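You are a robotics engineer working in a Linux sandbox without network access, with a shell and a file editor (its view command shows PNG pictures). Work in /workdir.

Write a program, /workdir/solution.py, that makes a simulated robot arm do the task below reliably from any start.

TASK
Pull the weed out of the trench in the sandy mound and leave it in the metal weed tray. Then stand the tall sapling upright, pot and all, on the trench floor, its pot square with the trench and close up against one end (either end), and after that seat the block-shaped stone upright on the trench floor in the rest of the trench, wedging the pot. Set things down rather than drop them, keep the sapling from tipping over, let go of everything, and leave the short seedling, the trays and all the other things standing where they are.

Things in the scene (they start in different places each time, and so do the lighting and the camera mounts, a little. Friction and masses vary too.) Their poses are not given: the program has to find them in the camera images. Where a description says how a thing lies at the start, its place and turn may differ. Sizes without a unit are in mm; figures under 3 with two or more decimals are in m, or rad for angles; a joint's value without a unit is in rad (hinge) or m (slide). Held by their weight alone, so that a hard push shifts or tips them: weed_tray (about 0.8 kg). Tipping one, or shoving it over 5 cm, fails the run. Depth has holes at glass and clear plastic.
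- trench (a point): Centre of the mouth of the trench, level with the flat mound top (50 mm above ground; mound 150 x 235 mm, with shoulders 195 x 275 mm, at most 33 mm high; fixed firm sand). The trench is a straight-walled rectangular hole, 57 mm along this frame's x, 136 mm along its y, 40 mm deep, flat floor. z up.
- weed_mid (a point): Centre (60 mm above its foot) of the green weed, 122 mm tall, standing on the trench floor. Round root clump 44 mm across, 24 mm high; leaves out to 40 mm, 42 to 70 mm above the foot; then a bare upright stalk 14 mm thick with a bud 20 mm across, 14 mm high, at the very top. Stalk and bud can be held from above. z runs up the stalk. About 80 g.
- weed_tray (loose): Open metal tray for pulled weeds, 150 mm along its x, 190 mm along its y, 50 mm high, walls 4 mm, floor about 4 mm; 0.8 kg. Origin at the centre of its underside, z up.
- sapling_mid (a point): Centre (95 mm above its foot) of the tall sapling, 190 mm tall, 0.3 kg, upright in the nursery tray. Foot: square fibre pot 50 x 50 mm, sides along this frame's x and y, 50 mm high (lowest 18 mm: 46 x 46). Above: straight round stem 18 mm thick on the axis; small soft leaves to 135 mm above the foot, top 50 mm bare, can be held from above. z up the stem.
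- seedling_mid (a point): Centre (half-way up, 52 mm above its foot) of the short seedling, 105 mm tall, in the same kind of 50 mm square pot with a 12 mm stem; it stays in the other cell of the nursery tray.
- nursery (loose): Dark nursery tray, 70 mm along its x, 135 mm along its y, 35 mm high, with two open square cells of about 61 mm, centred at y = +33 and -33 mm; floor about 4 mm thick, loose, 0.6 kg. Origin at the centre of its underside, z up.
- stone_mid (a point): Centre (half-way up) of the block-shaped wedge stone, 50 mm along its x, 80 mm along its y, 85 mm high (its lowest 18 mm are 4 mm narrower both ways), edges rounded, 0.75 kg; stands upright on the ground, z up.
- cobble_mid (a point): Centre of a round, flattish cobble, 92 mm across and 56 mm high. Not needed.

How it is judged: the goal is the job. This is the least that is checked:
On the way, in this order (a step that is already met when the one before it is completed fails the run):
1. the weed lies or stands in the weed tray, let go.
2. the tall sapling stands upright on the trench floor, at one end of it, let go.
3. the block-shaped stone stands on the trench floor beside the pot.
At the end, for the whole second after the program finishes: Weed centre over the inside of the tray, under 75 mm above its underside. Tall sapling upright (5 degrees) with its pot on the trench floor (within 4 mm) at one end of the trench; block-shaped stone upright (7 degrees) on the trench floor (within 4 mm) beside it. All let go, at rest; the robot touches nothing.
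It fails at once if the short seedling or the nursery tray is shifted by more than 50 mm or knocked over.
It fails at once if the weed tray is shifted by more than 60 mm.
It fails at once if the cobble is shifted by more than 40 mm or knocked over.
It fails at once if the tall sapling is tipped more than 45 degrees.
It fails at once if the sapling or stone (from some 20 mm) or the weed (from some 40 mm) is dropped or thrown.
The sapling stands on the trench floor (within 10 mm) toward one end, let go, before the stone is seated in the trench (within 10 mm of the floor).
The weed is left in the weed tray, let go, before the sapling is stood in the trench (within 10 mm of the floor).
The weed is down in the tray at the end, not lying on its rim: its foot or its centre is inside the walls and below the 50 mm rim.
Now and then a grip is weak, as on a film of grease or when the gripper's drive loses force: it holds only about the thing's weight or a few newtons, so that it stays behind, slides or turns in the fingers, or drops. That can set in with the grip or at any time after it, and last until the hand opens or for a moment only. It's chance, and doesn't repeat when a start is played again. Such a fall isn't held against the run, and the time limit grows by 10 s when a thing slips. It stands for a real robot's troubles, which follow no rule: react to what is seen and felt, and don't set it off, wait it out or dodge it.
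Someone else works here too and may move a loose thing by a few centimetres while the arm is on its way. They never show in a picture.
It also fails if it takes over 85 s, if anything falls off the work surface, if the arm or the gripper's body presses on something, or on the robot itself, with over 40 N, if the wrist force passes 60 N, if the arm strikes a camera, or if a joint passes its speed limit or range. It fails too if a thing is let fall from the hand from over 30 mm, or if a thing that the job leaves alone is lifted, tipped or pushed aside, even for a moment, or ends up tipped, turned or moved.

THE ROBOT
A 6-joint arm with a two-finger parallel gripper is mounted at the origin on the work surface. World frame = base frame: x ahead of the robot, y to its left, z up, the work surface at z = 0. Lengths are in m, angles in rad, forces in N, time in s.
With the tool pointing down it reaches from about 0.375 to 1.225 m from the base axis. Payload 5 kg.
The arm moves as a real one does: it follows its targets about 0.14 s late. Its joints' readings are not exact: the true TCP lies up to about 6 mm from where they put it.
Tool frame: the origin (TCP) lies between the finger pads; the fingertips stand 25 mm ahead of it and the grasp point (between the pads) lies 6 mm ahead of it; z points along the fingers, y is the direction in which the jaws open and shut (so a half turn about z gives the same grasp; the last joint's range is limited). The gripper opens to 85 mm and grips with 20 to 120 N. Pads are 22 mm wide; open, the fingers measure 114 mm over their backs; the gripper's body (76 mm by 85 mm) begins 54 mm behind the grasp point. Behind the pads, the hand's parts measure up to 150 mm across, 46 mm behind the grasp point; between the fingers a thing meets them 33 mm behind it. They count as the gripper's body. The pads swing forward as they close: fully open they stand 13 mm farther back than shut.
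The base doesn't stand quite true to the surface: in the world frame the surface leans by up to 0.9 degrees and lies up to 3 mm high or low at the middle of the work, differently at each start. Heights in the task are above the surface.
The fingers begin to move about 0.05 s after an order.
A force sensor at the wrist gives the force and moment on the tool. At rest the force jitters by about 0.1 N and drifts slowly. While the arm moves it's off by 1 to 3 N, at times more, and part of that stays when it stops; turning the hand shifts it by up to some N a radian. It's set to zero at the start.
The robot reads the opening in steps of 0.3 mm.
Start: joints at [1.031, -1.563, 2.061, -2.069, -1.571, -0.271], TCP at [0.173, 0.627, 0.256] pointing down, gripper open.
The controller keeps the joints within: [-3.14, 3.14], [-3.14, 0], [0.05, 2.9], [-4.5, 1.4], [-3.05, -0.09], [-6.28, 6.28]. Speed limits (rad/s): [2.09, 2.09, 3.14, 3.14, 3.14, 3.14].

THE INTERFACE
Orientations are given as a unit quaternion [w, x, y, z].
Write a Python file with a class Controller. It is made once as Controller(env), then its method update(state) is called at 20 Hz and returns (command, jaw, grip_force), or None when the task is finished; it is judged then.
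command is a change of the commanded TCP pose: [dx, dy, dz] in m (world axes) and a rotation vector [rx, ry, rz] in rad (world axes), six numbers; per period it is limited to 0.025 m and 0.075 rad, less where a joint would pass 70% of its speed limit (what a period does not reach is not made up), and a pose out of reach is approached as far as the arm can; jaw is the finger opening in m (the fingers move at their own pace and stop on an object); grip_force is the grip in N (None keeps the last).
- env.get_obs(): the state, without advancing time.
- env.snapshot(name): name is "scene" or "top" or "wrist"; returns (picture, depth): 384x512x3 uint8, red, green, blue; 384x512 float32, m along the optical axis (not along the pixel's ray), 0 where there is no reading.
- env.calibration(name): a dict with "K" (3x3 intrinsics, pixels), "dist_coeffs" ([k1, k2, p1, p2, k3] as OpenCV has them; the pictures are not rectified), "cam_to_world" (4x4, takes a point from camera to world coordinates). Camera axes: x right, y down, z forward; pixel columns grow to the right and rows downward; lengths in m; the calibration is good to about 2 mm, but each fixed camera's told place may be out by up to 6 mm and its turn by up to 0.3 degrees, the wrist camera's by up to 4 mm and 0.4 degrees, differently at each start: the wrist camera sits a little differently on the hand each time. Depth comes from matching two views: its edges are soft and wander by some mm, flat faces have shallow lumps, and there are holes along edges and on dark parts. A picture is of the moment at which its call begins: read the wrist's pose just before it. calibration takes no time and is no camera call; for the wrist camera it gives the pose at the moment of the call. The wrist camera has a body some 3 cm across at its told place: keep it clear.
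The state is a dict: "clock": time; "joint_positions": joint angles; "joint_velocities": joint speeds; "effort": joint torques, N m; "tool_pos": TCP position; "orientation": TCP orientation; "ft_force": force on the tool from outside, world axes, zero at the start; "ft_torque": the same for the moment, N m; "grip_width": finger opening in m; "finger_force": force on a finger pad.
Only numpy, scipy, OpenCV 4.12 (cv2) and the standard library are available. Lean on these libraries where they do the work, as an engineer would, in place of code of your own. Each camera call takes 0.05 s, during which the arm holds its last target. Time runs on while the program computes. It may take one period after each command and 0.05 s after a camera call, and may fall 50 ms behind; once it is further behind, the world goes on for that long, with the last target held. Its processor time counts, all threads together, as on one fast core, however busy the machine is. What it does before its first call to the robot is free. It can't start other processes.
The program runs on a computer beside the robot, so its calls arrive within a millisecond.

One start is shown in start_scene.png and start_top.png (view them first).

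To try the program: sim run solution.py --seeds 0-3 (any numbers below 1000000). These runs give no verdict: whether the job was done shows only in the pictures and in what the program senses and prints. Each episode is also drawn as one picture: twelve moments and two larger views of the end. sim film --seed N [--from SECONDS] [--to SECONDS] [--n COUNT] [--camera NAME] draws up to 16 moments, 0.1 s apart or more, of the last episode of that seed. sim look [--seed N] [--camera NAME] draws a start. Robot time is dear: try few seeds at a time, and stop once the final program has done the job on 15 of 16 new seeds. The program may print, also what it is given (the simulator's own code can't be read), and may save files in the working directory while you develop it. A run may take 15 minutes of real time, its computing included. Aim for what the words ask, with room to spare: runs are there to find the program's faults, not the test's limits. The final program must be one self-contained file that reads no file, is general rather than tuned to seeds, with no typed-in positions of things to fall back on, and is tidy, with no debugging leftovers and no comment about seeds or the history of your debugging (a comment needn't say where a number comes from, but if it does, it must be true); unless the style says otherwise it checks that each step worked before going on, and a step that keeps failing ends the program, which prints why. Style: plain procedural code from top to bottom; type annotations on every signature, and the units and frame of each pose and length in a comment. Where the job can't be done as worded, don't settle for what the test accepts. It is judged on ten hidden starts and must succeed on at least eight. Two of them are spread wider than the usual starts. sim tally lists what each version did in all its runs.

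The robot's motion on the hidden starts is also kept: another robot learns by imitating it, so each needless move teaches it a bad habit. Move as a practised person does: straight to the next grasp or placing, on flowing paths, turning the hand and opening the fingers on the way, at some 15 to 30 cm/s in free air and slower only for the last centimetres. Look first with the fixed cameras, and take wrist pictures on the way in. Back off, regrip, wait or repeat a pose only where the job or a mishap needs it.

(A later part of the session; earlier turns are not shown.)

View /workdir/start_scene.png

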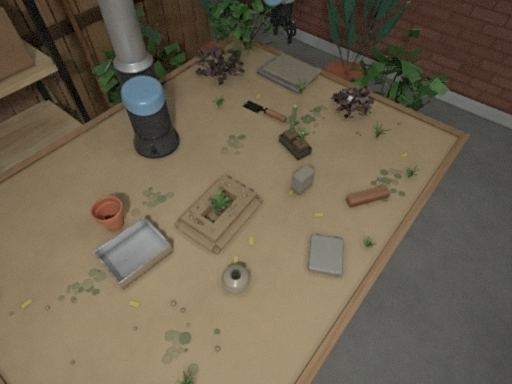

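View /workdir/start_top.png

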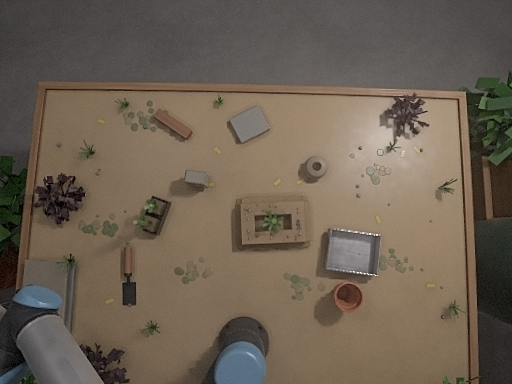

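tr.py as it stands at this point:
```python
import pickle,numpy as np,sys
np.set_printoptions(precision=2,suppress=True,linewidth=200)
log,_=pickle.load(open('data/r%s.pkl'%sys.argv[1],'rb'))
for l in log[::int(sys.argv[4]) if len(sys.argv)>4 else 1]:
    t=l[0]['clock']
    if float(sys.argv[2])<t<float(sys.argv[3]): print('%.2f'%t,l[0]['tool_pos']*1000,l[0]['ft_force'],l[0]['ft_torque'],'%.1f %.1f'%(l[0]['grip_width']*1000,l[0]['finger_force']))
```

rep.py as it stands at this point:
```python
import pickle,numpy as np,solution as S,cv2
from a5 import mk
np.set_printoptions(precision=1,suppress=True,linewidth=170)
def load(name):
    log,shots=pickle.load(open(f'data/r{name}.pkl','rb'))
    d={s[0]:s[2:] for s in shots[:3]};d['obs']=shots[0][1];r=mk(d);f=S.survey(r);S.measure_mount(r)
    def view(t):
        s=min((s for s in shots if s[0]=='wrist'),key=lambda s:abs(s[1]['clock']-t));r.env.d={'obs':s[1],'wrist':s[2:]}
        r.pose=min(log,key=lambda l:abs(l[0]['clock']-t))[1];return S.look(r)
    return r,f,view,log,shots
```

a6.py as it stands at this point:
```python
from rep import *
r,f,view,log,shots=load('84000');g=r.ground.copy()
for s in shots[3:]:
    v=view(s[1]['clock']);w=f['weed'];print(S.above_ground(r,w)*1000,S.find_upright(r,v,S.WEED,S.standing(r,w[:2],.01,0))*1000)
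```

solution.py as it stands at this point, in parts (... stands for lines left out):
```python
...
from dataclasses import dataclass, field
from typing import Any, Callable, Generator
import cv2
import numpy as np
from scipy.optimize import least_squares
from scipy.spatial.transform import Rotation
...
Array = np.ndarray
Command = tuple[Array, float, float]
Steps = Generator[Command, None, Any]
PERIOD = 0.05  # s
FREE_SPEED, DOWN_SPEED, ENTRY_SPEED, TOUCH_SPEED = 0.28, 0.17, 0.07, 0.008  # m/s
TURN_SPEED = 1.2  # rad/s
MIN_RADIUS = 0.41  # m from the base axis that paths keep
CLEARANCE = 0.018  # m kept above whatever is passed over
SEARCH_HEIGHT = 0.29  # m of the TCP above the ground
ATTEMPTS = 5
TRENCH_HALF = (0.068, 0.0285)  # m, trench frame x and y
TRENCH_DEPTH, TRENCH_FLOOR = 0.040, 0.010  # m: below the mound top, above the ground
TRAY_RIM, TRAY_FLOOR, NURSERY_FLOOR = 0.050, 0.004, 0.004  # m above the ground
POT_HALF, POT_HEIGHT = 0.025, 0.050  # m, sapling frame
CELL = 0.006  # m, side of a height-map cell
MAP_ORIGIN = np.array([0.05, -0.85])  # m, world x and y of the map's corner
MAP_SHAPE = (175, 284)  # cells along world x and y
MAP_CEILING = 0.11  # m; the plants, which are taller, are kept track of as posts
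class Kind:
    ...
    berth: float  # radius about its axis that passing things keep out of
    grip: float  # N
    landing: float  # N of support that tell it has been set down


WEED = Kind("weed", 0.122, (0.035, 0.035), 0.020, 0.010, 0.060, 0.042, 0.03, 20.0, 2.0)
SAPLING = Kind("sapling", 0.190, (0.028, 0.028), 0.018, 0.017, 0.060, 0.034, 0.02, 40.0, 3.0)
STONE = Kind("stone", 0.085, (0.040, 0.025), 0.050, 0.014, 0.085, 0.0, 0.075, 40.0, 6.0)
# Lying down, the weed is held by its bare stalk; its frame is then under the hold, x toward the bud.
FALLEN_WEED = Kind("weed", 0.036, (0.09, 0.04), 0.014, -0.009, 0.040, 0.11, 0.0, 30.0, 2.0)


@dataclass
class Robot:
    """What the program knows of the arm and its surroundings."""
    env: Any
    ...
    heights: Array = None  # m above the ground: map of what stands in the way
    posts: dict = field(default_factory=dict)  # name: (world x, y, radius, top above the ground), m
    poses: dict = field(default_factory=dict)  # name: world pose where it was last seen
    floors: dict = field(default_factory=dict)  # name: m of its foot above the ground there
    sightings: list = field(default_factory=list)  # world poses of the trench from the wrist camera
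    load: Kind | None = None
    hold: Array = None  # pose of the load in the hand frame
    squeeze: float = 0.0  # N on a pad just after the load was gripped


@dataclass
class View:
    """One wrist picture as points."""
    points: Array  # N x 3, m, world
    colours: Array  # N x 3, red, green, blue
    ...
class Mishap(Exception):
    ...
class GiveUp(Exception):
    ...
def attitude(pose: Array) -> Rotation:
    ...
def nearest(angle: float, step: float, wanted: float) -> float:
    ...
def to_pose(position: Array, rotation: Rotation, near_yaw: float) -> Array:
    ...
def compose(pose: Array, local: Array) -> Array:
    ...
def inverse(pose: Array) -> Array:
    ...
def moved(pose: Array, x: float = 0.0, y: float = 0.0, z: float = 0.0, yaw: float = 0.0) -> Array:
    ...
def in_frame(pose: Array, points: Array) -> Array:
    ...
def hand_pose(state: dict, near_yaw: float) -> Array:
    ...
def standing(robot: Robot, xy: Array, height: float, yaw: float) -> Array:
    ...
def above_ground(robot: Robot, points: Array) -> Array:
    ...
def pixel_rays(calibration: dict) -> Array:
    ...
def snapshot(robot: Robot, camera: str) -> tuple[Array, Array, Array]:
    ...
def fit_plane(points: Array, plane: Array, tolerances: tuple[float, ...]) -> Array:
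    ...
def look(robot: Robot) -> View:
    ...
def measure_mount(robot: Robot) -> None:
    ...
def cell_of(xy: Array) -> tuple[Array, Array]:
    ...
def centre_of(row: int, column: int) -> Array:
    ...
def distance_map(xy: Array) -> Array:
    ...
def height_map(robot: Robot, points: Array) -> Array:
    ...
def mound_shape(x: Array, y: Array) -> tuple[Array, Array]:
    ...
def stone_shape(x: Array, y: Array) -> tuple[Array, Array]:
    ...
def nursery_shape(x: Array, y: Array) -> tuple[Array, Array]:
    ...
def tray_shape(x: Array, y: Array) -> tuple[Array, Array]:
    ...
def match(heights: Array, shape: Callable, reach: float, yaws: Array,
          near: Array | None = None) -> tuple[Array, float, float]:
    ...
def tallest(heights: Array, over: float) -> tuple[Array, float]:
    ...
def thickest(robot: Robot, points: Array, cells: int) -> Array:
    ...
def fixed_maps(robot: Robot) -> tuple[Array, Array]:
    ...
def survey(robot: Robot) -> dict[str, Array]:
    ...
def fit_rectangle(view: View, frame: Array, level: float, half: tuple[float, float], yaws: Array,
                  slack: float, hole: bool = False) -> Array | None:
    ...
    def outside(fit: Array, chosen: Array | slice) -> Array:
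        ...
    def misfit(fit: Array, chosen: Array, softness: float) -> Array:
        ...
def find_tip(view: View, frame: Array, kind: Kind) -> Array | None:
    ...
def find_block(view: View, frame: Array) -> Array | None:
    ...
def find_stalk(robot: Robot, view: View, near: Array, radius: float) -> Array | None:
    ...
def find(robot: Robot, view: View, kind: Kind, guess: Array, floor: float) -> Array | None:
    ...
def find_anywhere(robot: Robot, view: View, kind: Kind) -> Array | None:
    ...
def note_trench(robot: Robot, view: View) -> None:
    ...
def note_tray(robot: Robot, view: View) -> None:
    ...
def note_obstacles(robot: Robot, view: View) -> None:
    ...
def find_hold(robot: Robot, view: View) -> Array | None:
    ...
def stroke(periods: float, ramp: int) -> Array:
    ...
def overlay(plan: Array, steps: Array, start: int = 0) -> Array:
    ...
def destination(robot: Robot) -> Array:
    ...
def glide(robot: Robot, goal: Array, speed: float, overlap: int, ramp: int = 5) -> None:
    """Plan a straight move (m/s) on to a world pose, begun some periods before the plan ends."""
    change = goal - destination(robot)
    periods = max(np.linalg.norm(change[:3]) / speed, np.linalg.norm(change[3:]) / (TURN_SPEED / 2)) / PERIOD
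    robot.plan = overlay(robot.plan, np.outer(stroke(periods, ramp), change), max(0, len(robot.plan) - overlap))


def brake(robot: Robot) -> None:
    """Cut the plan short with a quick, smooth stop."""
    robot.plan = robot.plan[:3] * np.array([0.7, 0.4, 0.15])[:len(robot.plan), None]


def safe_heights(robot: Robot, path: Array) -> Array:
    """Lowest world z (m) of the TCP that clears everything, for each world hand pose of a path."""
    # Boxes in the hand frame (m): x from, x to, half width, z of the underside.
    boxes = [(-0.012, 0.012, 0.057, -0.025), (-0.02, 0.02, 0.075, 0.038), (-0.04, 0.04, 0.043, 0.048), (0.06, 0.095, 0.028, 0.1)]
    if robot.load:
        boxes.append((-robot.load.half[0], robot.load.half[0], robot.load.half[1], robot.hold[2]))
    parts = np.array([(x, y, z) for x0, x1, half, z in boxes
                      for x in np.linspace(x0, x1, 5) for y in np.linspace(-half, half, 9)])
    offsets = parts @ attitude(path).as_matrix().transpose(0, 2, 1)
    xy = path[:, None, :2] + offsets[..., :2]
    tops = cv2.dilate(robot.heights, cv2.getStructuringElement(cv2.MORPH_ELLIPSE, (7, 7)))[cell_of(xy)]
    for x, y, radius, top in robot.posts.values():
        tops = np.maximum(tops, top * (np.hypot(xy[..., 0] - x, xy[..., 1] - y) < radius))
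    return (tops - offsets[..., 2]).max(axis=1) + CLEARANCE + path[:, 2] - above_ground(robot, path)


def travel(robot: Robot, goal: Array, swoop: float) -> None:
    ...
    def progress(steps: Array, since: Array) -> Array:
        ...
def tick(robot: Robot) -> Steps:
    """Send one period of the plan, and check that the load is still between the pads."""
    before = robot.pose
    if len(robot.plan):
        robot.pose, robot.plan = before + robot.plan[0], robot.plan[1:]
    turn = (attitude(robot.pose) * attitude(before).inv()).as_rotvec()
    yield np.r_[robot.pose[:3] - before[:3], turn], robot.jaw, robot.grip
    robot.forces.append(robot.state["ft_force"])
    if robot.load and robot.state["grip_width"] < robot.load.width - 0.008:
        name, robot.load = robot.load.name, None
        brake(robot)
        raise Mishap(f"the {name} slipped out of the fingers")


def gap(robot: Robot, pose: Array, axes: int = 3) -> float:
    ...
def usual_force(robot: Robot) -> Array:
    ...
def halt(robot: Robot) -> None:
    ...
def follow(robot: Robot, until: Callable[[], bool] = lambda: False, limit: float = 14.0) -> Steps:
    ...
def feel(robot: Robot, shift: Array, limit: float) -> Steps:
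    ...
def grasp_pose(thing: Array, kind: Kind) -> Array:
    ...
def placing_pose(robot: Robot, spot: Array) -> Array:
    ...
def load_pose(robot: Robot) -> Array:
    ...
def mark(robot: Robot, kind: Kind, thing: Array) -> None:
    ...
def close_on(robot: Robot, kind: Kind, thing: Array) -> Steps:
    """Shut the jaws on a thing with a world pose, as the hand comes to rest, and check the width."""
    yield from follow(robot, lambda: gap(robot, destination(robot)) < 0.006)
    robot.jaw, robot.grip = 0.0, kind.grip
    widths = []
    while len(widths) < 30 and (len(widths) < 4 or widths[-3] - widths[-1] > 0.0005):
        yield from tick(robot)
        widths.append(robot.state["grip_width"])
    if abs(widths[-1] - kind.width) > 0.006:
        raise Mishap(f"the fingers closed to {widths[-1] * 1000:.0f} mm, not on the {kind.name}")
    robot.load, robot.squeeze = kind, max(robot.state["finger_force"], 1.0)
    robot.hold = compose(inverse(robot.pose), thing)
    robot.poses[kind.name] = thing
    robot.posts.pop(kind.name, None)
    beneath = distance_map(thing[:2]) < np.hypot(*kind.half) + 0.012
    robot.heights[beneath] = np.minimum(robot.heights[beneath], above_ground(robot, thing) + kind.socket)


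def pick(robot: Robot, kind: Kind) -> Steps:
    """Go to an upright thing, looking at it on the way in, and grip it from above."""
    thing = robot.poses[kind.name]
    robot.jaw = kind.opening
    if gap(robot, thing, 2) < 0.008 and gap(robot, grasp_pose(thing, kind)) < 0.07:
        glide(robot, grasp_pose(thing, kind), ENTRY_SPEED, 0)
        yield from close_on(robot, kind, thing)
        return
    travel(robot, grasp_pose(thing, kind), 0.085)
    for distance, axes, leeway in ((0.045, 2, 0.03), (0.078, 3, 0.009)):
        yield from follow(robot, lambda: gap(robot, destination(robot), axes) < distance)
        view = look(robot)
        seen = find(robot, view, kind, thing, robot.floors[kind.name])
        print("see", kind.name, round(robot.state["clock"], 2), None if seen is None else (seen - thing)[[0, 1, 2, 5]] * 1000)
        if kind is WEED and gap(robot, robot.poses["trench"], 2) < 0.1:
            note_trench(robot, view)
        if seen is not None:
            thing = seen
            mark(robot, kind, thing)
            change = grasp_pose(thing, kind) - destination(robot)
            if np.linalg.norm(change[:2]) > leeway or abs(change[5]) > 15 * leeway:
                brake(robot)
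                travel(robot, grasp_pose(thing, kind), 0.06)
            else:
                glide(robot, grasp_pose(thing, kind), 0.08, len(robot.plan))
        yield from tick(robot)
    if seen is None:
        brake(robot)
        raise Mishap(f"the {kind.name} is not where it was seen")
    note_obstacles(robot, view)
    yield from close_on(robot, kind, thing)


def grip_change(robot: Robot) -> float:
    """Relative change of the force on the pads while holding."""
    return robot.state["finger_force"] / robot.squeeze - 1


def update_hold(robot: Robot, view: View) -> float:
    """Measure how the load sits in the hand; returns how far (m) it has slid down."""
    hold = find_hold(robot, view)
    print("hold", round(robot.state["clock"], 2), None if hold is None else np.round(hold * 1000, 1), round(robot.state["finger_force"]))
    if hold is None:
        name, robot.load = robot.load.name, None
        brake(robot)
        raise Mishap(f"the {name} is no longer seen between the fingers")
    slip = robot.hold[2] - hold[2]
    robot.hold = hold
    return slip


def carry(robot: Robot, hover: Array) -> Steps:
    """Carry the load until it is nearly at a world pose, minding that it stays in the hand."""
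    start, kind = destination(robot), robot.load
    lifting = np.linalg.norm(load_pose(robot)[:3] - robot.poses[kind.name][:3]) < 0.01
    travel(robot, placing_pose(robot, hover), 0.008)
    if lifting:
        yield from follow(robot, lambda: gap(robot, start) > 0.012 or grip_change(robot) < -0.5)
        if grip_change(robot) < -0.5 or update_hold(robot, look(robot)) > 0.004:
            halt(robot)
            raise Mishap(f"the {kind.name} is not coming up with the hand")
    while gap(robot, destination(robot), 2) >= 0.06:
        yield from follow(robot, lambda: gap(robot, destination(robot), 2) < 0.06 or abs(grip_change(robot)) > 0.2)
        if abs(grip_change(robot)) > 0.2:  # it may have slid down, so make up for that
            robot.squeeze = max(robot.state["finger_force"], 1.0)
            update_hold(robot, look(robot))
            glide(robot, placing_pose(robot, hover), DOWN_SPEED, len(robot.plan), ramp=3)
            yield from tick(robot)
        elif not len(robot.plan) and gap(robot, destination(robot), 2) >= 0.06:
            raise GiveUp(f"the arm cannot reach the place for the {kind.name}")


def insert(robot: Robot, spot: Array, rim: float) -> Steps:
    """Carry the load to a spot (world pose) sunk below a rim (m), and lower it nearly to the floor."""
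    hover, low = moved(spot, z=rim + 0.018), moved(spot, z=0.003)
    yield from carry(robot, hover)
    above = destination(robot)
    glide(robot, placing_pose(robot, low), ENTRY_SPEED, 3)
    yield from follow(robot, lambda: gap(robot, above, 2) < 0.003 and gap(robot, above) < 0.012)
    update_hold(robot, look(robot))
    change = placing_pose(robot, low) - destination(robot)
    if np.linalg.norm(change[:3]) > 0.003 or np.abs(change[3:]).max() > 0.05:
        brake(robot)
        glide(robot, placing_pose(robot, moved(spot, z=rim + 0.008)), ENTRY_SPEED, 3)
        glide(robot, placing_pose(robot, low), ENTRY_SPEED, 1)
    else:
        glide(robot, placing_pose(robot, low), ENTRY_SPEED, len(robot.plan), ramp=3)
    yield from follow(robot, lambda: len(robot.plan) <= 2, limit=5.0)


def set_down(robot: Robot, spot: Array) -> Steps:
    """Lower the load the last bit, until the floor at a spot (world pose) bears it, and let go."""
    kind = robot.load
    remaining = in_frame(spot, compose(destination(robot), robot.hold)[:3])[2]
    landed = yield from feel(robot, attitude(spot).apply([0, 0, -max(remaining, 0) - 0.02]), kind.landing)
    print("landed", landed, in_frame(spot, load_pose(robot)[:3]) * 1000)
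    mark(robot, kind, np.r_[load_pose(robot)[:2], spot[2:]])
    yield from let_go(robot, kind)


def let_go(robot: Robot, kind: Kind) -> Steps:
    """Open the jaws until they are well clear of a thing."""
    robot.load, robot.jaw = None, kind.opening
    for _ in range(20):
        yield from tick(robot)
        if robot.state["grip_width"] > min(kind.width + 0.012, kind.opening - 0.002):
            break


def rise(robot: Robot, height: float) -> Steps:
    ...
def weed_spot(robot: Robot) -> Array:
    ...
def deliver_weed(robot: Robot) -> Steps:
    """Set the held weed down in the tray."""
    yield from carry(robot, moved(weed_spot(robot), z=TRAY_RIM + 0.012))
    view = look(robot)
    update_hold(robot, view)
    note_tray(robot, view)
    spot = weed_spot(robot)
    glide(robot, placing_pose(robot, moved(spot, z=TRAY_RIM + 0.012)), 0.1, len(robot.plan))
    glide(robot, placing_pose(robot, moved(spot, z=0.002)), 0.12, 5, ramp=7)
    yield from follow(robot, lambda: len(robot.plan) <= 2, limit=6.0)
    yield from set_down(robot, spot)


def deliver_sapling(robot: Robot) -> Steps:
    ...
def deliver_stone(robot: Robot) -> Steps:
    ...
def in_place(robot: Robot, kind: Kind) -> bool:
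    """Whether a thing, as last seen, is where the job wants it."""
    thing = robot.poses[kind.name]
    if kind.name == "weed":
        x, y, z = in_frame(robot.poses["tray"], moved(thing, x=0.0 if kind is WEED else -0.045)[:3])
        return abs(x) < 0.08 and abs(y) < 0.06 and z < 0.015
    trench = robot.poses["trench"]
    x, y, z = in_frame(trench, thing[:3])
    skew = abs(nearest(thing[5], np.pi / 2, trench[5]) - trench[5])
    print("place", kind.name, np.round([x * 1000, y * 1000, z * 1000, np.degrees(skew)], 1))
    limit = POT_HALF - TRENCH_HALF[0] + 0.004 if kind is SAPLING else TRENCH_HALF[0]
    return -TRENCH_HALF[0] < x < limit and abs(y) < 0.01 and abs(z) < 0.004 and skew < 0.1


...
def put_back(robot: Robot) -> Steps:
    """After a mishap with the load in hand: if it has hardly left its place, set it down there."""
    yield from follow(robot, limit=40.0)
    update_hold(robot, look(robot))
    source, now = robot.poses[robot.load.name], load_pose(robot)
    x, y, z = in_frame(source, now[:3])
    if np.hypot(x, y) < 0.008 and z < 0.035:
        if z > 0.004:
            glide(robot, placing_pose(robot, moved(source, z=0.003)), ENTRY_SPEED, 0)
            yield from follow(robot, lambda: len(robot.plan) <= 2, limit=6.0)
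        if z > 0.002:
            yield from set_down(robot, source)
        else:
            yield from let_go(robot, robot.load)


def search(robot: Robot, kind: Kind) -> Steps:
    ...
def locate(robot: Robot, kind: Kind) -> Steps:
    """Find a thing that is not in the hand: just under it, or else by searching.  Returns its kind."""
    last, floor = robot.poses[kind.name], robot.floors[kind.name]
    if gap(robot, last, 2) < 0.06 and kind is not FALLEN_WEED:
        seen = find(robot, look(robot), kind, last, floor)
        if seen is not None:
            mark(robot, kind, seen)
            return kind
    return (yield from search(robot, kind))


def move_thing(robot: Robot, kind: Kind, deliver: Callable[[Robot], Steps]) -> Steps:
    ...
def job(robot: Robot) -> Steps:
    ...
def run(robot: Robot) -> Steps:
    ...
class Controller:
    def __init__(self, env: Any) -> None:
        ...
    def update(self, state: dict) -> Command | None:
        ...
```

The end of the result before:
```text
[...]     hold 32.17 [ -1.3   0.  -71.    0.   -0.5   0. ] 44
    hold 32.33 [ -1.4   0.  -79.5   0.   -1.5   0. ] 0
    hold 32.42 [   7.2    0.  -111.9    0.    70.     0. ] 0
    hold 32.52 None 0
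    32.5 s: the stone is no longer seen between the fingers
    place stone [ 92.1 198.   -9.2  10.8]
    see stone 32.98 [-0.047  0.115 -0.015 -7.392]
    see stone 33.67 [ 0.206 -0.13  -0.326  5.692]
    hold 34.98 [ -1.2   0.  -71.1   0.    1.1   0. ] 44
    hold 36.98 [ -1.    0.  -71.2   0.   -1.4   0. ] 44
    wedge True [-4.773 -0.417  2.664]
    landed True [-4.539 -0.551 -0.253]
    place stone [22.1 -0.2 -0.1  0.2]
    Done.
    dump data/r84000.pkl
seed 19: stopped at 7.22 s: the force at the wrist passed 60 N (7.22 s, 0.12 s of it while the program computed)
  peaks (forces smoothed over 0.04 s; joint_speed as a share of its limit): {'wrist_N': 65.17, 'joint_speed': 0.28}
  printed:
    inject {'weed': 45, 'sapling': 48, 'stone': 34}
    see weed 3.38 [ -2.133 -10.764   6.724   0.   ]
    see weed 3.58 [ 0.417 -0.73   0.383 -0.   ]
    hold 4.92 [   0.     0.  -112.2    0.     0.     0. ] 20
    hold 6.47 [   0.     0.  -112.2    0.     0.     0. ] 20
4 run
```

```bash
cd /workdir; sim film --seed 16 --from 10.7 --to 11.5 --n 4 --camera wrist; sim film --seed 19 --from 6.7 --to 7.2 --n 4 --camera wrist; python3 -c "
import cv2,glob,os,numpy as np
f=sorted(glob.glob('pics/part*'),key=os.path.getmtime)[-2:];cv2.imwrite('pics/f.png',np.vstack([cv2.imread(x) for x in f]))"; python3 tr.py 84000 5.7 6.9; python3 tr.py 84000 21.7 22.5
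```

View /workdir/pics/f.png

```text
picture: /workdir/pics/part_1_16.png
picture: /workdir/pics/part_2_19.png
5.72 [529.58 -64.95 126.58] [ 0.44 -0.74  0.19] [ 0.01  0.02 -0.01] 39.4 0.0
5.78 [529.68 -65.06 126.16] [ 0.3  -0.37 -0.23] [ 0.01  0.02 -0.01] 31.7 0.0
5.83 [529.71 -65.17 125.7 ] [ 0.22 -0.35 -0.25] [ 0.    0.02 -0.01] 24.3 0.0
5.88 [529.79 -65.23 125.46] [-0.23  0.29  4.84] [ 0.15  0.17 -0.  ] 19.2 19.4
5.92 [529.96 -65.33 125.45] [-0.93  0.43  5.81] [ 0.19  0.32 -0.01] 19.2 19.3
5.97 [530.02 -65.38 125.44] [-0.96  0.28  5.91] [0.2  0.33 0.  ] 19.2 19.3
6.03 [530.03 -65.41 125.44] [-0.87  0.39  5.94] [ 0.2   0.34 -0.01] 19.2 19.4
6.08 [529.97 -65.34 125.45] [-0.   -0.27  0.07] [ 0.01 -0.01 -0.01] 19.2 19.6
6.12 [529.74 -65.24 125.6 ] [ 0.1  -0.18 -1.11] [ 0.01  0.03 -0.01] 19.2 19.6
6.17 [529.65 -65.23 126.68] [ 0.28  0.04 -1.86] [ 0.    0.03 -0.01] 19.5 10.9
6.22 [529.58 -65.2  129.09] [ 0.2   0.15 -2.48] [ 0.    0.03 -0.02] 19.5 9.4
6.28 [529.55 -65.18 132.84] [-0.69  0.73  0.44] [ 0.04  0.13 -0.01] 19.5 9.2
6.33 [530.16 -65.42 134.46] [ 0.62 -0.47  2.27] [-0.02 -0.11 -0.02] 19.5 9.2
6.38 [530.01 -65.4  132.52] [-0.15 -0.22 -1.3 ] [ 0.01  0.03 -0.01] 19.5 9.2
6.42 [529.69 -65.23 130.76] [-0.15 -0.24 -0.62] [ 0.02  0.05 -0.01] 19.5 9.2
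6.47 [529.52 -65.18 129.77] [ 0.15 -0.19 -0.63] [ 0.01  0.04 -0.01] 19.5 9.2
6.53 [529.51 -65.16 129.33] [ 0.42 -0.29 -0.57] [ 0.01  0.02 -0.02] 19.5 9.2
6.62 [529.52 -65.19 129.07] [ 0.42 -0.28 -0.41] [ 0.    0.03 -0.  ] 19.5 9.2
6.67 [529.54 -65.19 129.01] [ 0.3  -0.26 -0.21] [ 0.01  0.02 -0.01] 19.5 9.2
6.72 [529.6  -65.2  128.94] [ 0.43 -0.22 -0.19] [ 0.    0.02 -0.01] 19.5 9.2
6.78 [529.6  -65.23 128.76] [ 0.27 -0.13 -0.51] [ 0.02  0.02 -0.01] 19.5 9.2
6.83 [529.66 -65.24 128.51] [ 0.31  0.1  -0.46] [ 0.    0.02 -0.01] 19.5 9.2
6.88 [529.67 -65.21 128.11] [ 0.49 -0.26 -0.68] [ 0.01  0.02 -0.01] 19.5 9.2
21.73 [ 467.4  -345.4   179.86] [ 0.55 -0.27  1.02] [-0.02 -0.09 -0.01] 16.9 39.2
21.77 [ 467.39 -345.38  179.84] [ 0.7  -0.43  0.63] [-0.02 -0.06 -0.01] 16.9 39.2
21.82 [ 467.37 -345.38  179.83] [ 0.6  -0.25  0.81] [-0.02 -0.06 -0.02] 16.9 39.2
21.88 [ 467.36 -345.33  179.88] [ 0.67 -0.43 -1.26] [-0.05 -0.07 -0.01] 16.9 39.1
21.93 [ 467.23 -345.16  180.08] [ 0.55 -0.2  -3.34] [ 0.    0.04 -0.01] 16.9 38.8
21.98 [ 467.16 -345.09  181.23] [ 0.47  0.14 -3.61] [ 0.02  0.05 -0.01] 17.2 26.4
22.02 [ 467.13 -345.02  183.72] [ 0.27 -0.36 -3.11] [ 0.    0.   -0.03] 17.5 21.5
22.07 [ 467.12 -345.02  187.86] [-0.17  0.06 -2.82] [ 0.02  0.06 -0.01] 17.5 18.4
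22.12 [ 467.12 -345.08  193.41] [-0.92  0.23  0.26] [ 0.12  0.21 -0.01] 17.5 15.5
22.18 [ 467.69 -345.73  195.69] [ 0.53 -0.84  4.94] [ 0.01  0.04 -0.  ] 17.5 14.4
22.23 [ 467.6  -345.66  192.96] [ 1.04 -1.    1.87] [-0.08 -0.12 -0.02] 17.5 15.8
22.27 [ 467.34 -345.28  190.4 ] [ 1.36 -0.85  0.51] [-0.09 -0.26 -0.01] 17.2 19.6
22.32 [ 467.27 -345.17  189.09] [ 1.17 -0.57  1.39] [-0.08 -0.25 -0.01] 17.2 20.8
22.38 [ 467.22 -345.15  188.46] [ 1.01 -0.13  2.06] [-0.08 -0.24 -0.01] 17.2 21.2
22.48 [ 467.28 -345.17  188.13] [ 1.19 -0.45  2.18] [-0.05 -0.21 -0.02] 17.2 21.4
```

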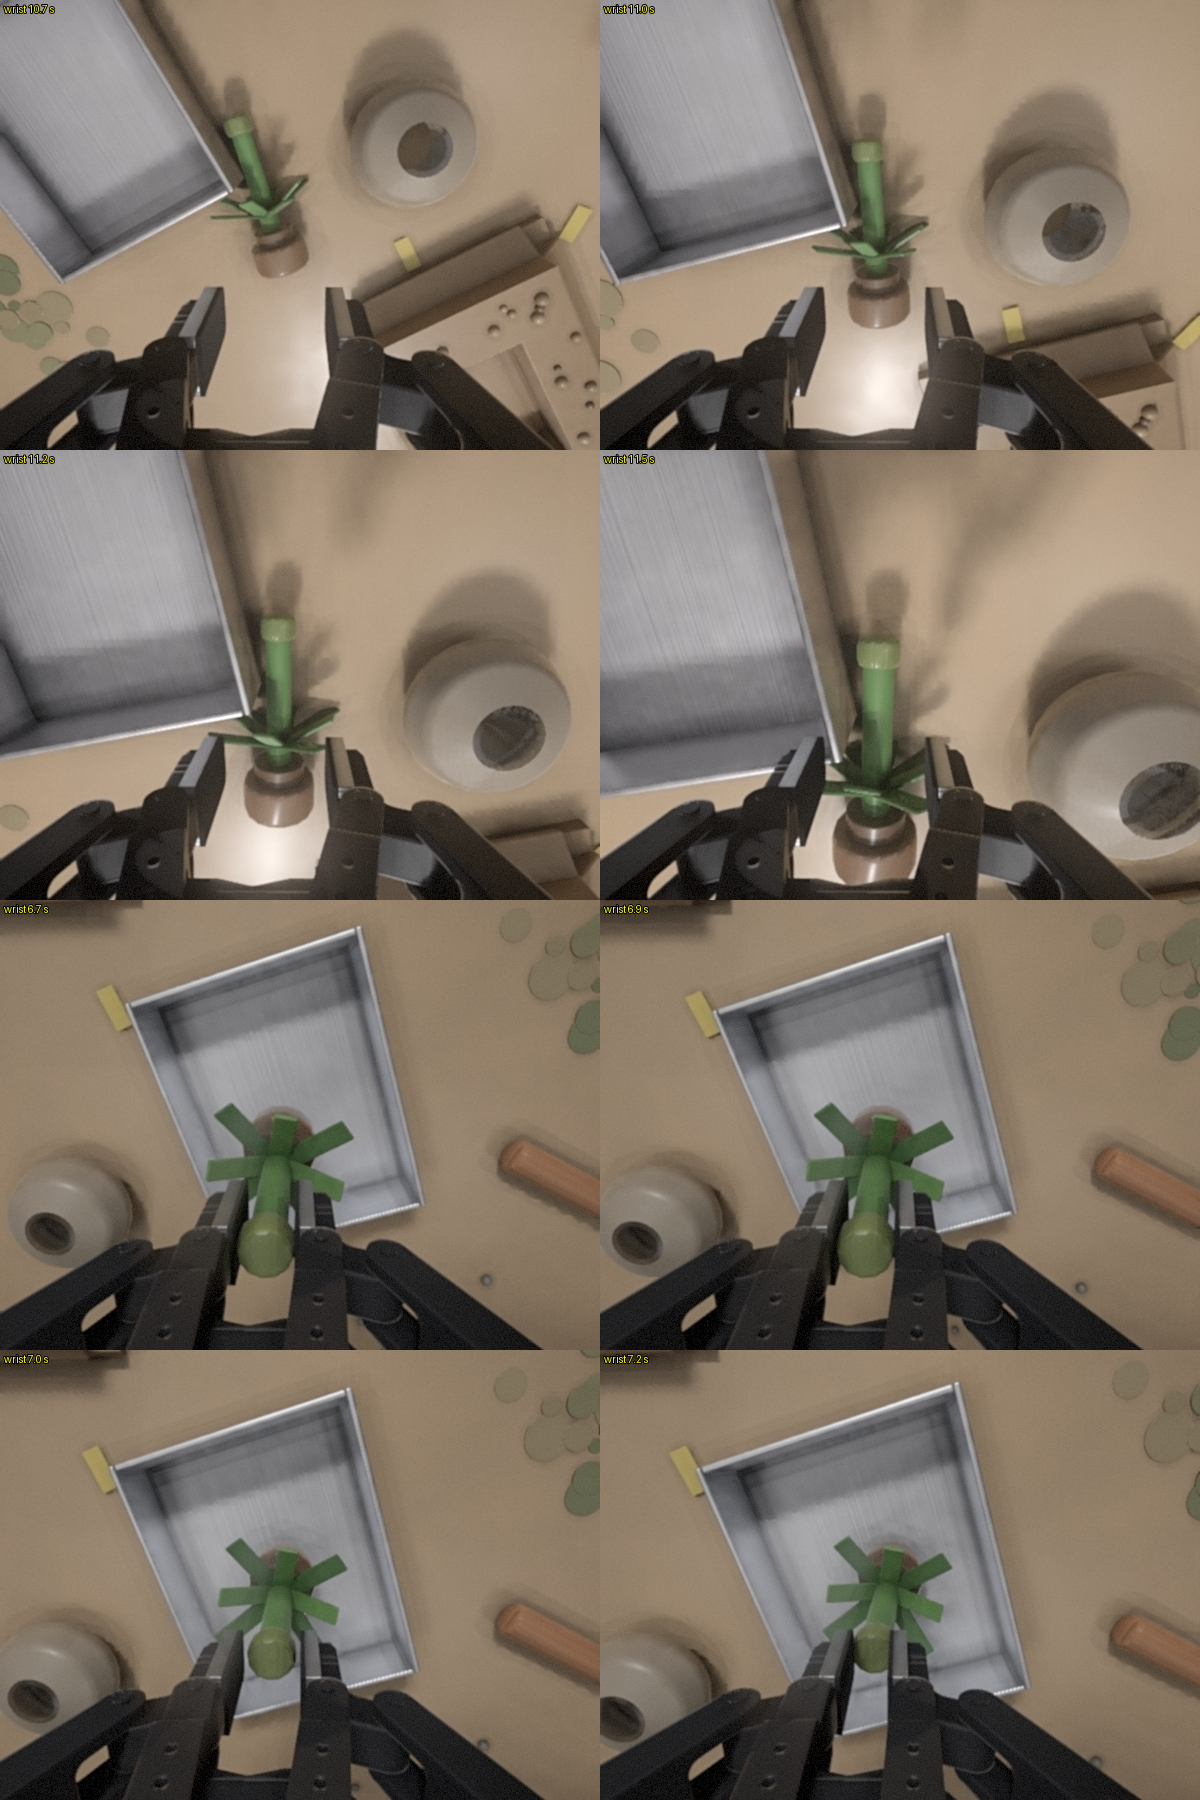

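```bash
cd /workdir; python3 - <<'E'
s=open('solution.py').read()
def rep(a,b):
    global s
    assert s.count(a)==1,(s.count(a),a); s=s.replace(a,b)
def fn(name,nxt,new):
    global s
    a=s.index('def %s('%name);b=s.index(nxt,a);s=s[:a]+new+'\n\n'+s[b:]
rep("0.014, -0.009, 0.040,","0.014, -0.009, 0.032,")
rep("0.050, 0.014, 0.085,","0.050, 0.014, 0.078,")
rep('''    squeeze: float = 0.0  # N on a pad just after the load was gripped
''','''    held_width: float = 0.0  # m between the pads on the load
    squeeze: float = 0.0  # N on a pad when the load was last seen in the hand
''')
fn('brake','def safe_heights','''def brake(robot: Robot) -> None:
    """Cut the plan short with a quick, smooth stop; a descent ends where the lagging arm is."""
    robot.plan = overlay(np.zeros((3, 6)), robot.plan[:3]) * [[0.7], [0.4], [0.15]]
    ahead = robot.state["tool_pos"][2] - robot.pose[2]
    if ahead > 0:
        robot.plan[:, 2] = ahead * np.array([0.5, 0.2, 0.0])
''')
rep('''    if robot.load and robot.state["grip_width"] < robot.load.width - 0.008:
        name, robot.load = robot.load.name, None
        brake(robot)
        raise Mishap(f"the {name} slipped out of the fingers")
''','''    if robot.load and robot.state["grip_width"] < robot.held_width - 0.003:
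        raise lost(robot)
''')
rep('''def tick(''','''def lost(robot: Robot) -> Mishap:
    """Stop and open the hand, which no longer has its load."""
    kind, robot.load = robot.load, None
    robot.jaw = kind.opening
    brake(robot)
    return Mishap(f"the {kind.name} slipped out of the fingers")


def tick(''')
rep('''        name, robot.load = robot.load.name, None
        brake(robot)
        raise Mishap(f"the {name} is no longer seen between the fingers")
    slip = robot.hold[2] - hold[2]
    robot.hold = hold
''','''        raise lost(robot)
    slip = robot.hold[2] - hold[2]
    robot.hold, robot.squeeze = hold, max(robot.state["finger_force"], 1.0)
''')
rep('robot.load, robot.squeeze = kind, max(','robot.load, robot.held_width, robot.squeeze = kind, widths[-1], max(')
fn('grip_change','def update_hold','''def slipping(robot: Robot) -> bool:
    """Whether the force on the pads has changed since the load was last seen in the hand."""
    return abs(robot.state["finger_force"] - robot.squeeze) > max(0.2 * robot.squeeze, 2.0)
''')
fn('carry','def set_down','''def carry(robot: Robot, hover: Array) -> Steps:
    """Carry the load until it is nearly at a world pose, minding that it stays in the hand."""
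    start, kind = destination(robot), robot.load
    lifting = np.linalg.norm(load_pose(robot)[:3] - robot.poses[kind.name][:3]) < 0.01
    travel(robot, placing_pose(robot, hover), 0.008)
    if lifting:
        yield from follow(robot, lambda: gap(robot, start) > 0.012 or slipping(robot))
        if robot.state["finger_force"] < 0.7 * robot.squeeze or update_hold(robot, look(robot)) > 0.004:
            halt(robot)
            raise Mishap(f"the {kind.name} is not coming up with the hand")
    while len(robot.plan) and gap(robot, destination(robot), 2) > 0.06:
        yield from follow(robot, lambda: gap(robot, destination(robot), 2) <= 0.06 or slipping(robot))
        if slipping(robot):
            update_hold(robot, look(robot))
            glide(robot, placing_pose(robot, hover), DOWN_SPEED, len(robot.plan), ramp=3)
            yield from tick(robot)


def lower(robot: Robot, low: Array, speed: float) -> Steps:
    """Finish the planned descent of the load to a world pose; if it slips, stop and allow for that."""
    while True:
        yield from follow(robot, lambda: len(robot.plan) <= 2 or slipping(robot), limit=5.0)
        if not slipping(robot):
            return
        brake(robot)
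        yield from follow(robot, limit=40.0)
        update_hold(robot, look(robot))
        glide(robot, placing_pose(robot, low), speed, 0)


def insert(robot: Robot, spot: Array, rim: float) -> Steps:
    """Carry the load to a spot (world pose) in the trench, below a rim (m), nearly down to the floor."""
    low = moved(spot, z=0.003)
    x, y, z = in_frame(robot.poses["trench"], load_pose(robot)[:3])
    if abs(x) < TRENCH_HALF[0] and abs(y) < 0.01 and z < 0.012:
        glide(robot, placing_pose(robot, np.r_[load_pose(robot)[:2], low[2:]]), ENTRY_SPEED, 0)
        glide(robot, placing_pose(robot, low), ENTRY_SPEED / 2, 2)
    else:
        yield from carry(robot, moved(spot, z=rim + 0.018))
        above = destination(robot)
        glide(robot, placing_pose(robot, low), ENTRY_SPEED, 3)
        # The load may swing in the fingers while the arm brakes, so look only after that.
        yield from follow(robot, lambda: gap(robot, above, 2) < 0.003 and gap(robot, above) < 0.012)
        update_hold(robot, look(robot))
        change = placing_pose(robot, low) - destination(robot)
        if np.linalg.norm(change[:3]) > 0.003 or np.abs(change[3:]).max() > 0.05:
            brake(robot)
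            glide(robot, placing_pose(robot, moved(spot, z=rim + 0.012)), ENTRY_SPEED, 3)
            glide(robot, placing_pose(robot, low), ENTRY_SPEED, 1)
        else:
            glide(robot, placing_pose(robot, low), ENTRY_SPEED, len(robot.plan), ramp=3)
    yield from lower(robot, low, ENTRY_SPEED)
''')
rep('''    glide(robot, placing_pose(robot, moved(spot, z=0.002)), 0.12, 5, ramp=7)
    yield from follow(robot, lambda: len(robot.plan) <= 2, limit=6.0)
''','''    glide(robot, placing_pose(robot, moved(spot, z=0.002)), 0.1, 5, ramp=7)
    yield from lower(robot, moved(spot, z=0.002), ENTRY_SPEED)
''')
rep('''            yield from follow(robot, lambda: len(robot.plan) <= 2, limit=6.0)
''','''            yield from lower(robot, moved(source, z=0.003), ENTRY_SPEED)
''')
rep("-max(remaining, 0) - 0.02]","-max(remaining, 0) - 0.012]")
rep('''    note_obstacles(robot, view)
''','''    if kind is FALLEN_WEED and not fingers_fit(view, kind, thing):
        raise GiveUp("the fallen weed lies too close to something for the fingers to get round it")
    note_obstacles(robot, view)
''')
rep('''def mark(''','''def fingers_fit(view: View, kind: Kind, thing: Array) -> bool:
    """Whether the open fingers, which widen upward, have room either side of a thing (world pose)."""
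    x, y, z = in_frame(moved(grasp_pose(thing, kind), z=-0.023), view.points[~view.on_hand]).T
    beside = np.abs(y) - kind.opening / 2
    return np.sum((np.abs(x) < 0.013) & (z > 0) & (beside > 0) & (beside < 0.012 + 0.4 * z)) < 40


def mark(''')
rep('''    if gap(robot, last, 2) < 0.06 and kind is not FALLEN_WEED:
        seen = find(robot, look(robot), kind, last, floor)
        if seen''','''    if kind is not FALLEN_WEED:
        view = look(robot)
        seen = find(robot, view, kind, last, floor) if gap(robot, last, 2) < 0.06 else find_anywhere(robot, view, kind)
        if seen''')
rep('''    limit = POT_HALF - TRENCH_HALF[0] + 0.004 if kind is SAPLING else TRENCH_HALF[0]
''','''    limit = (POT_HALF if kind is SAPLING else 2 * POT_HALF + STONE.half[0]) - TRENCH_HALF[0] + 0.004
''')
open('solution.py','w').write(s)
E
sed -i 's/^PLANS=.*/PLANS={20047:dict(weed=20,sapling=40,stone=36),28899:dict(weed=26,sapling=50,stone=42),84000:dict(weed=27,sapling=14,stone=14),40675:dict(weed=45,sapling=48,stone=40)}/' inj.py
cat solution.py devtail.py inj.py > dev.py; sim run dev.py --seeds 16-19 | grep -v -E "drawn"
```

```text
seed 16: ran (11.97 s, 0.12 s of it while the program computed)
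  peaks (forces smoothed over 0.04 s; joint_speed as a share of its limit): {'wrist_N': 2.45, 'joint_speed': 0.35}; upsets: ['wedge_stone was moved 20 mm at 4.1 s']
  printed:
    inject {'weed': 20, 'sapling': 40, 'stone': 36}
    see weed 3.27 [ 3.216 -6.64  -7.117  0.   ]
    see weed 3.58 [ 0.598 -1.872  2.732 -0.   ]
    hold 4.83 [   0.    0. -112.    0.    0.    0.] 20
    hold 5.58 [   0.     0.  -119.9    0.     0.     0. ] 0
    5.9 s: the weed slipped out of the fingers
    see weed 9.72 [0.657 0.148 0.096 0.   ]
    see weed 10.57 [ 0.298  1.591 -0.262 52.36 ]
    Stopped: the fallen weed lies too close to something for the fingers to get round it
    dump data/r20047.pkl
seed 17: ran (11.82 s, 0.12 s of it while the program computed)
  peaks (forces smoothed over 0.04 s; joint_speed as a share of its limit): {'wrist_N': 2.39, 'joint_speed': 0.32}
  printed:
    inject {'weed': 26, 'sapling': 50, 'stone': 42}
    see weed 3.62 [ 3.647 -4.18  -5.237  0.   ]
    see weed 3.88 [ 0.622 -0.11   1.453  0.   ]
    hold 5.17 [   0.     0.  -112.2    0.     0.     0. ] 20
    hold 6.22 [   0.     0.  -120.4    0.     0.     0. ] 0
    6.5 s: the weed slipped out of the fingers
    see weed 9.88 [-1.993  0.897 -1.28   0.   ]
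    see weed 10.43 [ -0.697  -0.025  -0.215 -52.36 ]
    Stopped: the fallen weed lies too close to something for the fingers to get round it
    dump data/r28899.pkl
seed 18: ran (13.87 s, 0.12 s of it while the program computed)
  peaks (forces smoothed over 0.04 s; joint_speed as a share of its limit): {'wrist_N': 5.83, 'joint_speed': 0.36}
  printed:
    inject {'weed': 27, 'sapling': 14, 'stone': 14}
    see weed 3.27 [-2.814 -8.902  9.791  0.   ]
    see weed 3.42 [ 0.179 -0.753  0.966 -0.   ]
    4.7 s: the weed is not coming up with the hand
    hold 4.97 [   0.    0. -114.    0.    0.    0.] 1
    hold 6.33 [   0.     0.  -112.2    0.     0.     0. ] 20
    hold 7.42 [   0.     0.  -120.2    0.     0.     0. ] 0
    7.7 s: the weed slipped out of the fingers
    see weed 11.62 [ 0.195  0.255 -0.241  0.   ]
    see weed 12.47 [ -0.019   1.759  -0.324 -52.36 ]
    Stopped: the fallen weed lies too close to something for the fingers to get round it
    dump data/r84000.pkl
seed 19: ran (23.52 s, 0.12 s of it while the program computed)
  peaks (forces smoothed over 0.04 s; joint_speed as a share of its limit): {'wrist_N': 11.22, 'joint_speed': 0.29}
  printed:
    inject {'weed': 45, 'sapling': 48, 'stone': 40}
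    see weed 3.38 [ -2.133 -10.764   6.724   0.   ]
    see weed 3.58 [ 0.417 -0.73   0.383 -0.   ]
    hold 4.92 [   0.     0.  -112.2    0.     0.     0. ] 20
    hold 6.47 [   0.     0.  -112.2    0.     0.     0. ] 20
    7.2 s: the weed slipped out of the fingers
    see sapling 11.68 [-0.728 -6.86   8.297 73.894]
    see sapling 11.88 [ -0.348  -0.284  -0.321 -52.475]
    hold 13.22 [  -0.8    0.5 -173.2    0.     0.    32.6] 39
    hold 15.22 [  -0.4    0.7 -173.2    0.     0.    32.7] 39
    15.7 s: the sapling slipped out of the fingers
    place sapling [-40.    2.3  -0.1   0.4]
    see stone 17.57 [-10.575  -3.166   8.462 161.943]
    see stone 17.73 [-0.147 -0.214 -0.141  1.46 ]
    hold 19.07 [ -1.7   0.  -71.4   0.    0.8   0. ] 43
    hold 20.62 [ -1.8   0.  -71.4   0.    0.5   0. ] 43
    20.9 s: the hand ran into something
    21.1 s: the stone slipped out of the fingers
    place stone [22.9  2.3 -0.   0.4]
    Done.
    dump data/r40675.pkl
4 run
```

```bash
cd /workdir; cat > a6.py <<'E'
from rep import *
ims=[]
for n in ('20047','28899','84000'):
    r,f,view,log,shots=load(n);r.poses=f;v=view(99);c,im,_=r.env.d['wrist'];im=im[...,::-1].copy()
    k=S.FALLEN_WEED;p=S.find_stalk(r,v,r.pose[:2],.1)
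    x,y,z=S.in_frame(S.moved(S.grasp_pose(p,k),z=-.023),v.points).T;b=abs(y)-.016;m=(abs(x)<.013)&(z>0)&(b>0)&(b<.012+.4*z)&~v.on_hand
    print(p*1000,m.sum(),np.percentile(z[m],[5,50,95])*1000)
    T=np.linalg.inv(c['cam_to_world']);W=v.points[m].astype(float)
    for u in cv2.projectPoints(W@T[:3,:3].T+T[:3,3],np.zeros(3),np.zeros(3),c['K'],c['dist_coeffs'])[0].reshape(-1,2).astype(int):cv2.circle(im,u,0,(0,0,255))
    ims.append(im)
cv2.imwrite('pics/f.png',np.hstack(ims))
E
python3 a6.py; python3 tr.py 84000 4.5 5.2
```

View /workdir/pics/f.png

```text
[667.3 116.4  43.  -10.7   7.9 680.7] 75 [38.6 58.6 65. ]
[ 432.9   76.    -4.7   13.4    0.4 2303.8] 137 [27.7 49.6 63.3]
[541.2 158.1  -3.4   0.3  -7.3 366.5] 133 [ 6.2 45.6 62.6]
4.53 [529.64 -64.91 125.68] [ 0.24 -0.28  0.7 ] [ 0.02  0.05 -0.01] 19.2 19.5
4.58 [529.62 -64.93 125.76] [ 0.42 -0.33 -0.7 ] [ 0.    0.01 -0.02] 19.2 19.5
4.62 [529.5  -64.85 126.03] [ 0.49 -0.03 -0.93] [ 0.    0.02 -0.01] 19.2 15.8
4.67 [529.47 -64.82 127.21] [ 0.53 -0.23 -1.15] [ 0.01  0.03 -0.02] 19.8 2.6
4.72 [529.43 -64.83 129.47] [-0.19 -0.41 -0.11] [ 0.02  0.1  -0.01] 19.8 1.3
4.78 [529.83 -64.99 130.58] [ 0.3  -0.67  1.56] [-0.   -0.01 -0.01] 19.8 1.3
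4.83 [529.78 -64.97 129.43] [ 0.44 -0.56 -0.13] [-0.   -0.01 -0.  ] 19.8 1.3
4.88 [529.54 -64.89 128.25] [ 0.32 -0.22  0.08] [ 0.01 -0.01 -0.02] 19.8 1.3
4.92 [529.52 -64.87 127.7 ] [ 0.41 -0.24  0.12] [-0.   -0.02 -0.02] 19.8 1.3
4.97 [529.48 -64.87 127.4 ] [ 0.38 -0.19  0.04] [ 0.   -0.   -0.02] 19.8 1.3
5.08 [529.47 -64.83 127.23] [ 0.41 -0.35  0.02] [ 0.   -0.   -0.01] 19.8 1.3
5.12 [529.46 -64.8  127.19] [ 0.21 -0.3   0.07] [ 0.    0.02 -0.02] 25.8 0.0
5.17 [529.45 -64.84 127.17] [ 0.27 -0.38 -0.01] [-0.    0.03 -0.01] 33.2 0.0
```

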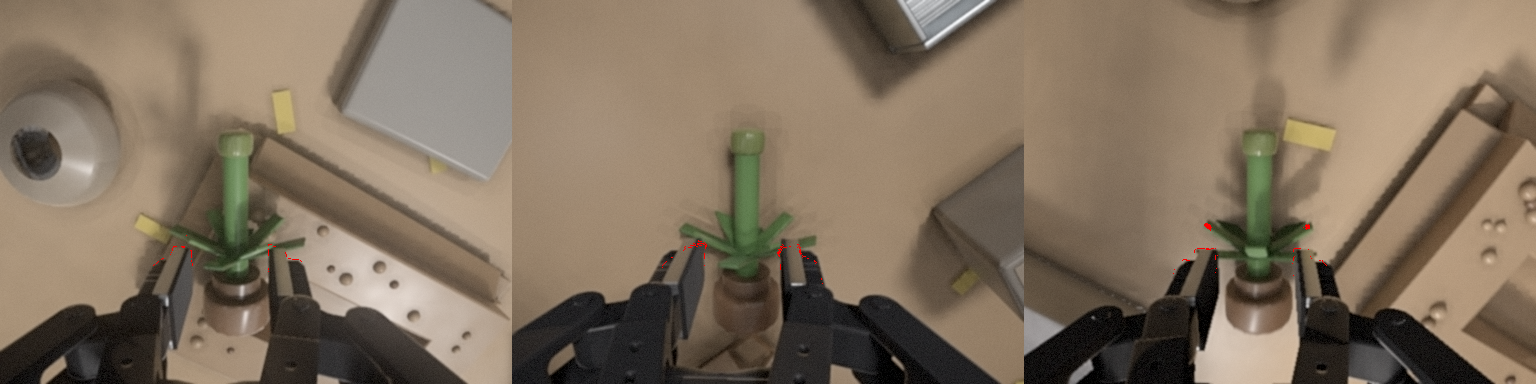

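```bash
cd /workdir; sed -i 's/(np.abs(x) < 0.013) & (z > 0) & (beside > 0) & (beside < 0.012 + 0.4 \* z)) < 40/(np.abs(x) < 0.013) \& (z > 0) \& (z < 0.04) \& (beside > 0) \& (beside < 0.012 + 0.4 * z)) < 100/' solution.py; grep -n "beside > 0" solution.py
cat solution.py devtail.py inj.py > dev.py; sim run dev.py --seeds 16-18 | grep -v -E "see "
```

```text
737:    return np.sum((np.abs(x) < 0.013) & (z > 0) & (z < 0.04) & (beside > 0) & (beside < 0.012 + 0.4 * z)) < 100
seed 16: ran (31.22 s, 0.12 s of it while the program computed)
  peaks (forces smoothed over 0.04 s; joint_speed as a share of its limit): {'wrist_N': 5.06, 'joint_speed': 0.35}; upsets: ['wedge_stone was moved 20 mm at 4.1 s']
  printed:
    inject {'weed': 20, 'sapling': 40, 'stone': 36}
    hold 4.83 [   0.    0. -112.    0.    0.    0.] 20
    hold 5.58 [   0.     0.  -119.9    0.     0.     0. ] 0
    5.9 s: the weed slipped out of the fingers
    hold 11.72 [ -0.   0. -45.  -0.  -0.   0.] 30
    hold 13.47 [ -0.   0. -45.  -0.  -0.   0.] 30
    landed True [-0.005  0.02  -7.176]
    hold 23.27 [  -0.4    0.2 -173.1    0.     0.    -8. ] 39
    hold 25.02 [  -0.3   -0.3 -180.6    0.     0.   -13.1] 0
    25.3 s: the sapling slipped out of the fingers
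    Stopped: the sapling has fallen over or out of sight
    dump data/r20047.pkl
seed 17: ran (33.57 s, 0.12 s of it while the program computed)
  peaks (forces smoothed over 0.04 s; joint_speed as a share of its limit): {'wrist_N': 8.96, 'joint_speed': 0.57}
  printed:
    inject {'weed': 26, 'sapling': 50, 'stone': 42}
    hold 5.17 [   0.     0.  -112.2    0.     0.     0. ] 20
    hold 6.22 [   0.     0.  -120.4    0.     0.     0. ] 0
    6.5 s: the weed slipped out of the fingers
    hold 11.57 [ -0.  -0. -45.  -0.  -0.  -0.] 30
    hold 13.22 [ -0.  -0. -45.  -0.  -0.  -0.] 30
    landed True [-0.027  0.025 -6.814]
    hold 22.57 [  -1.1    0.2 -173.3    0.     0.     7.5] 39
    hold 24.48 [  -0.7    0.3 -173.4    0.     0.    -1.1] 39
    25.1 s: the sapling slipped out of the fingers
    place sapling [-39.5   2.2  -0.2   2.5]
    hold 28.98 [ -0.8   0.  -71.3   0.   -0.4   0. ] 42
    hold 30.62 [ -0.8   0.  -71.4   0.   -1.7   0. ] 42
    30.9 s: the hand ran into something
    31.1 s: the stone slipped out of the fingers
    place stone [25.5 -1.6  0.2  0.5]
    Done.
    dump data/r28899.pkl
seed 18: ran (45.38 s, 0.12 s of it while the program computed)
  peaks (forces smoothed over 0.04 s; joint_speed as a share of its limit): {'wrist_N': 13.58, 'joint_speed': 0.36}; upsets: ['wedge_stone was moved 35 mm at 33.4 s']
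  printed:
    inject {'weed': 27, 'sapling': 14, 'stone': 14}
    hold 4.83 [   0.     0.  -112.4    0.     0.     0. ] 20
    hold 5.92 [   0.     0.  -120.4    0.     0.     0. ] 0
    6.2 s: the weed slipped out of the fingers
    hold 12.12 [ -0.   0. -45.  -0.  -0.   0.] 30
    hold 13.62 [ -0.   0. -45.  -0.  -0.   0.] 30
    landed True [ 0.014 -0.055 -7.294]
    hold 23.43 [  -1.2    0.5 -173.2    0.     0.   -10.5] 39
    hold 23.88 [  -1.1    0.2 -180.2    0.     0.   -13.7] 0
    24.2 s: the sapling slipped out of the fingers
    place sapling [300.2   5.8  -6.5  10.3]
    hold 26.98 [  -1.1    0.3 -173.2    0.     0.   -28.2] 39
    hold 29.18 [  -1.     0.6 -173.2    0.     0.   -33.9] 39
    end True [-5.198 -0.187  2.822]
    landed True [-5.073 -0.326 -0.462]
    place sapling [-41.8  -0.7  -0.7   1. ]
    hold 35.23 [ -1.6   0.  -71.1   0.    0.1   0. ] 44
    hold 35.67 [ -1.3   0.  -79.6   0.   -3.    0. ] 0
    36.0 s: the stone slipped out of the fingers
    place stone [ 95.5 176.4  -9.1   9.9]
    hold 38.73 [ -1.4   0.  -71.    0.    0.6   0. ] 43
    hold 40.38 [ -1.4   0.  -71.1   0.    1.6   0. ] 43
    wedge True [-4.762 -0.393  2.668]
    landed True [-4.53  -0.526 -0.213]
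    place stone [22.1 -0.  -0.   0.3]
    Done.
    dump data/r84000.pkl
seed 16 drawn, picture: /workdir/pics/film_42_16.png
seed 17 drawn, picture: /workdir/pics/film_42_17.png
seed 18 drawn, picture: /workdir/pics/film_42_18.png
3 run
```

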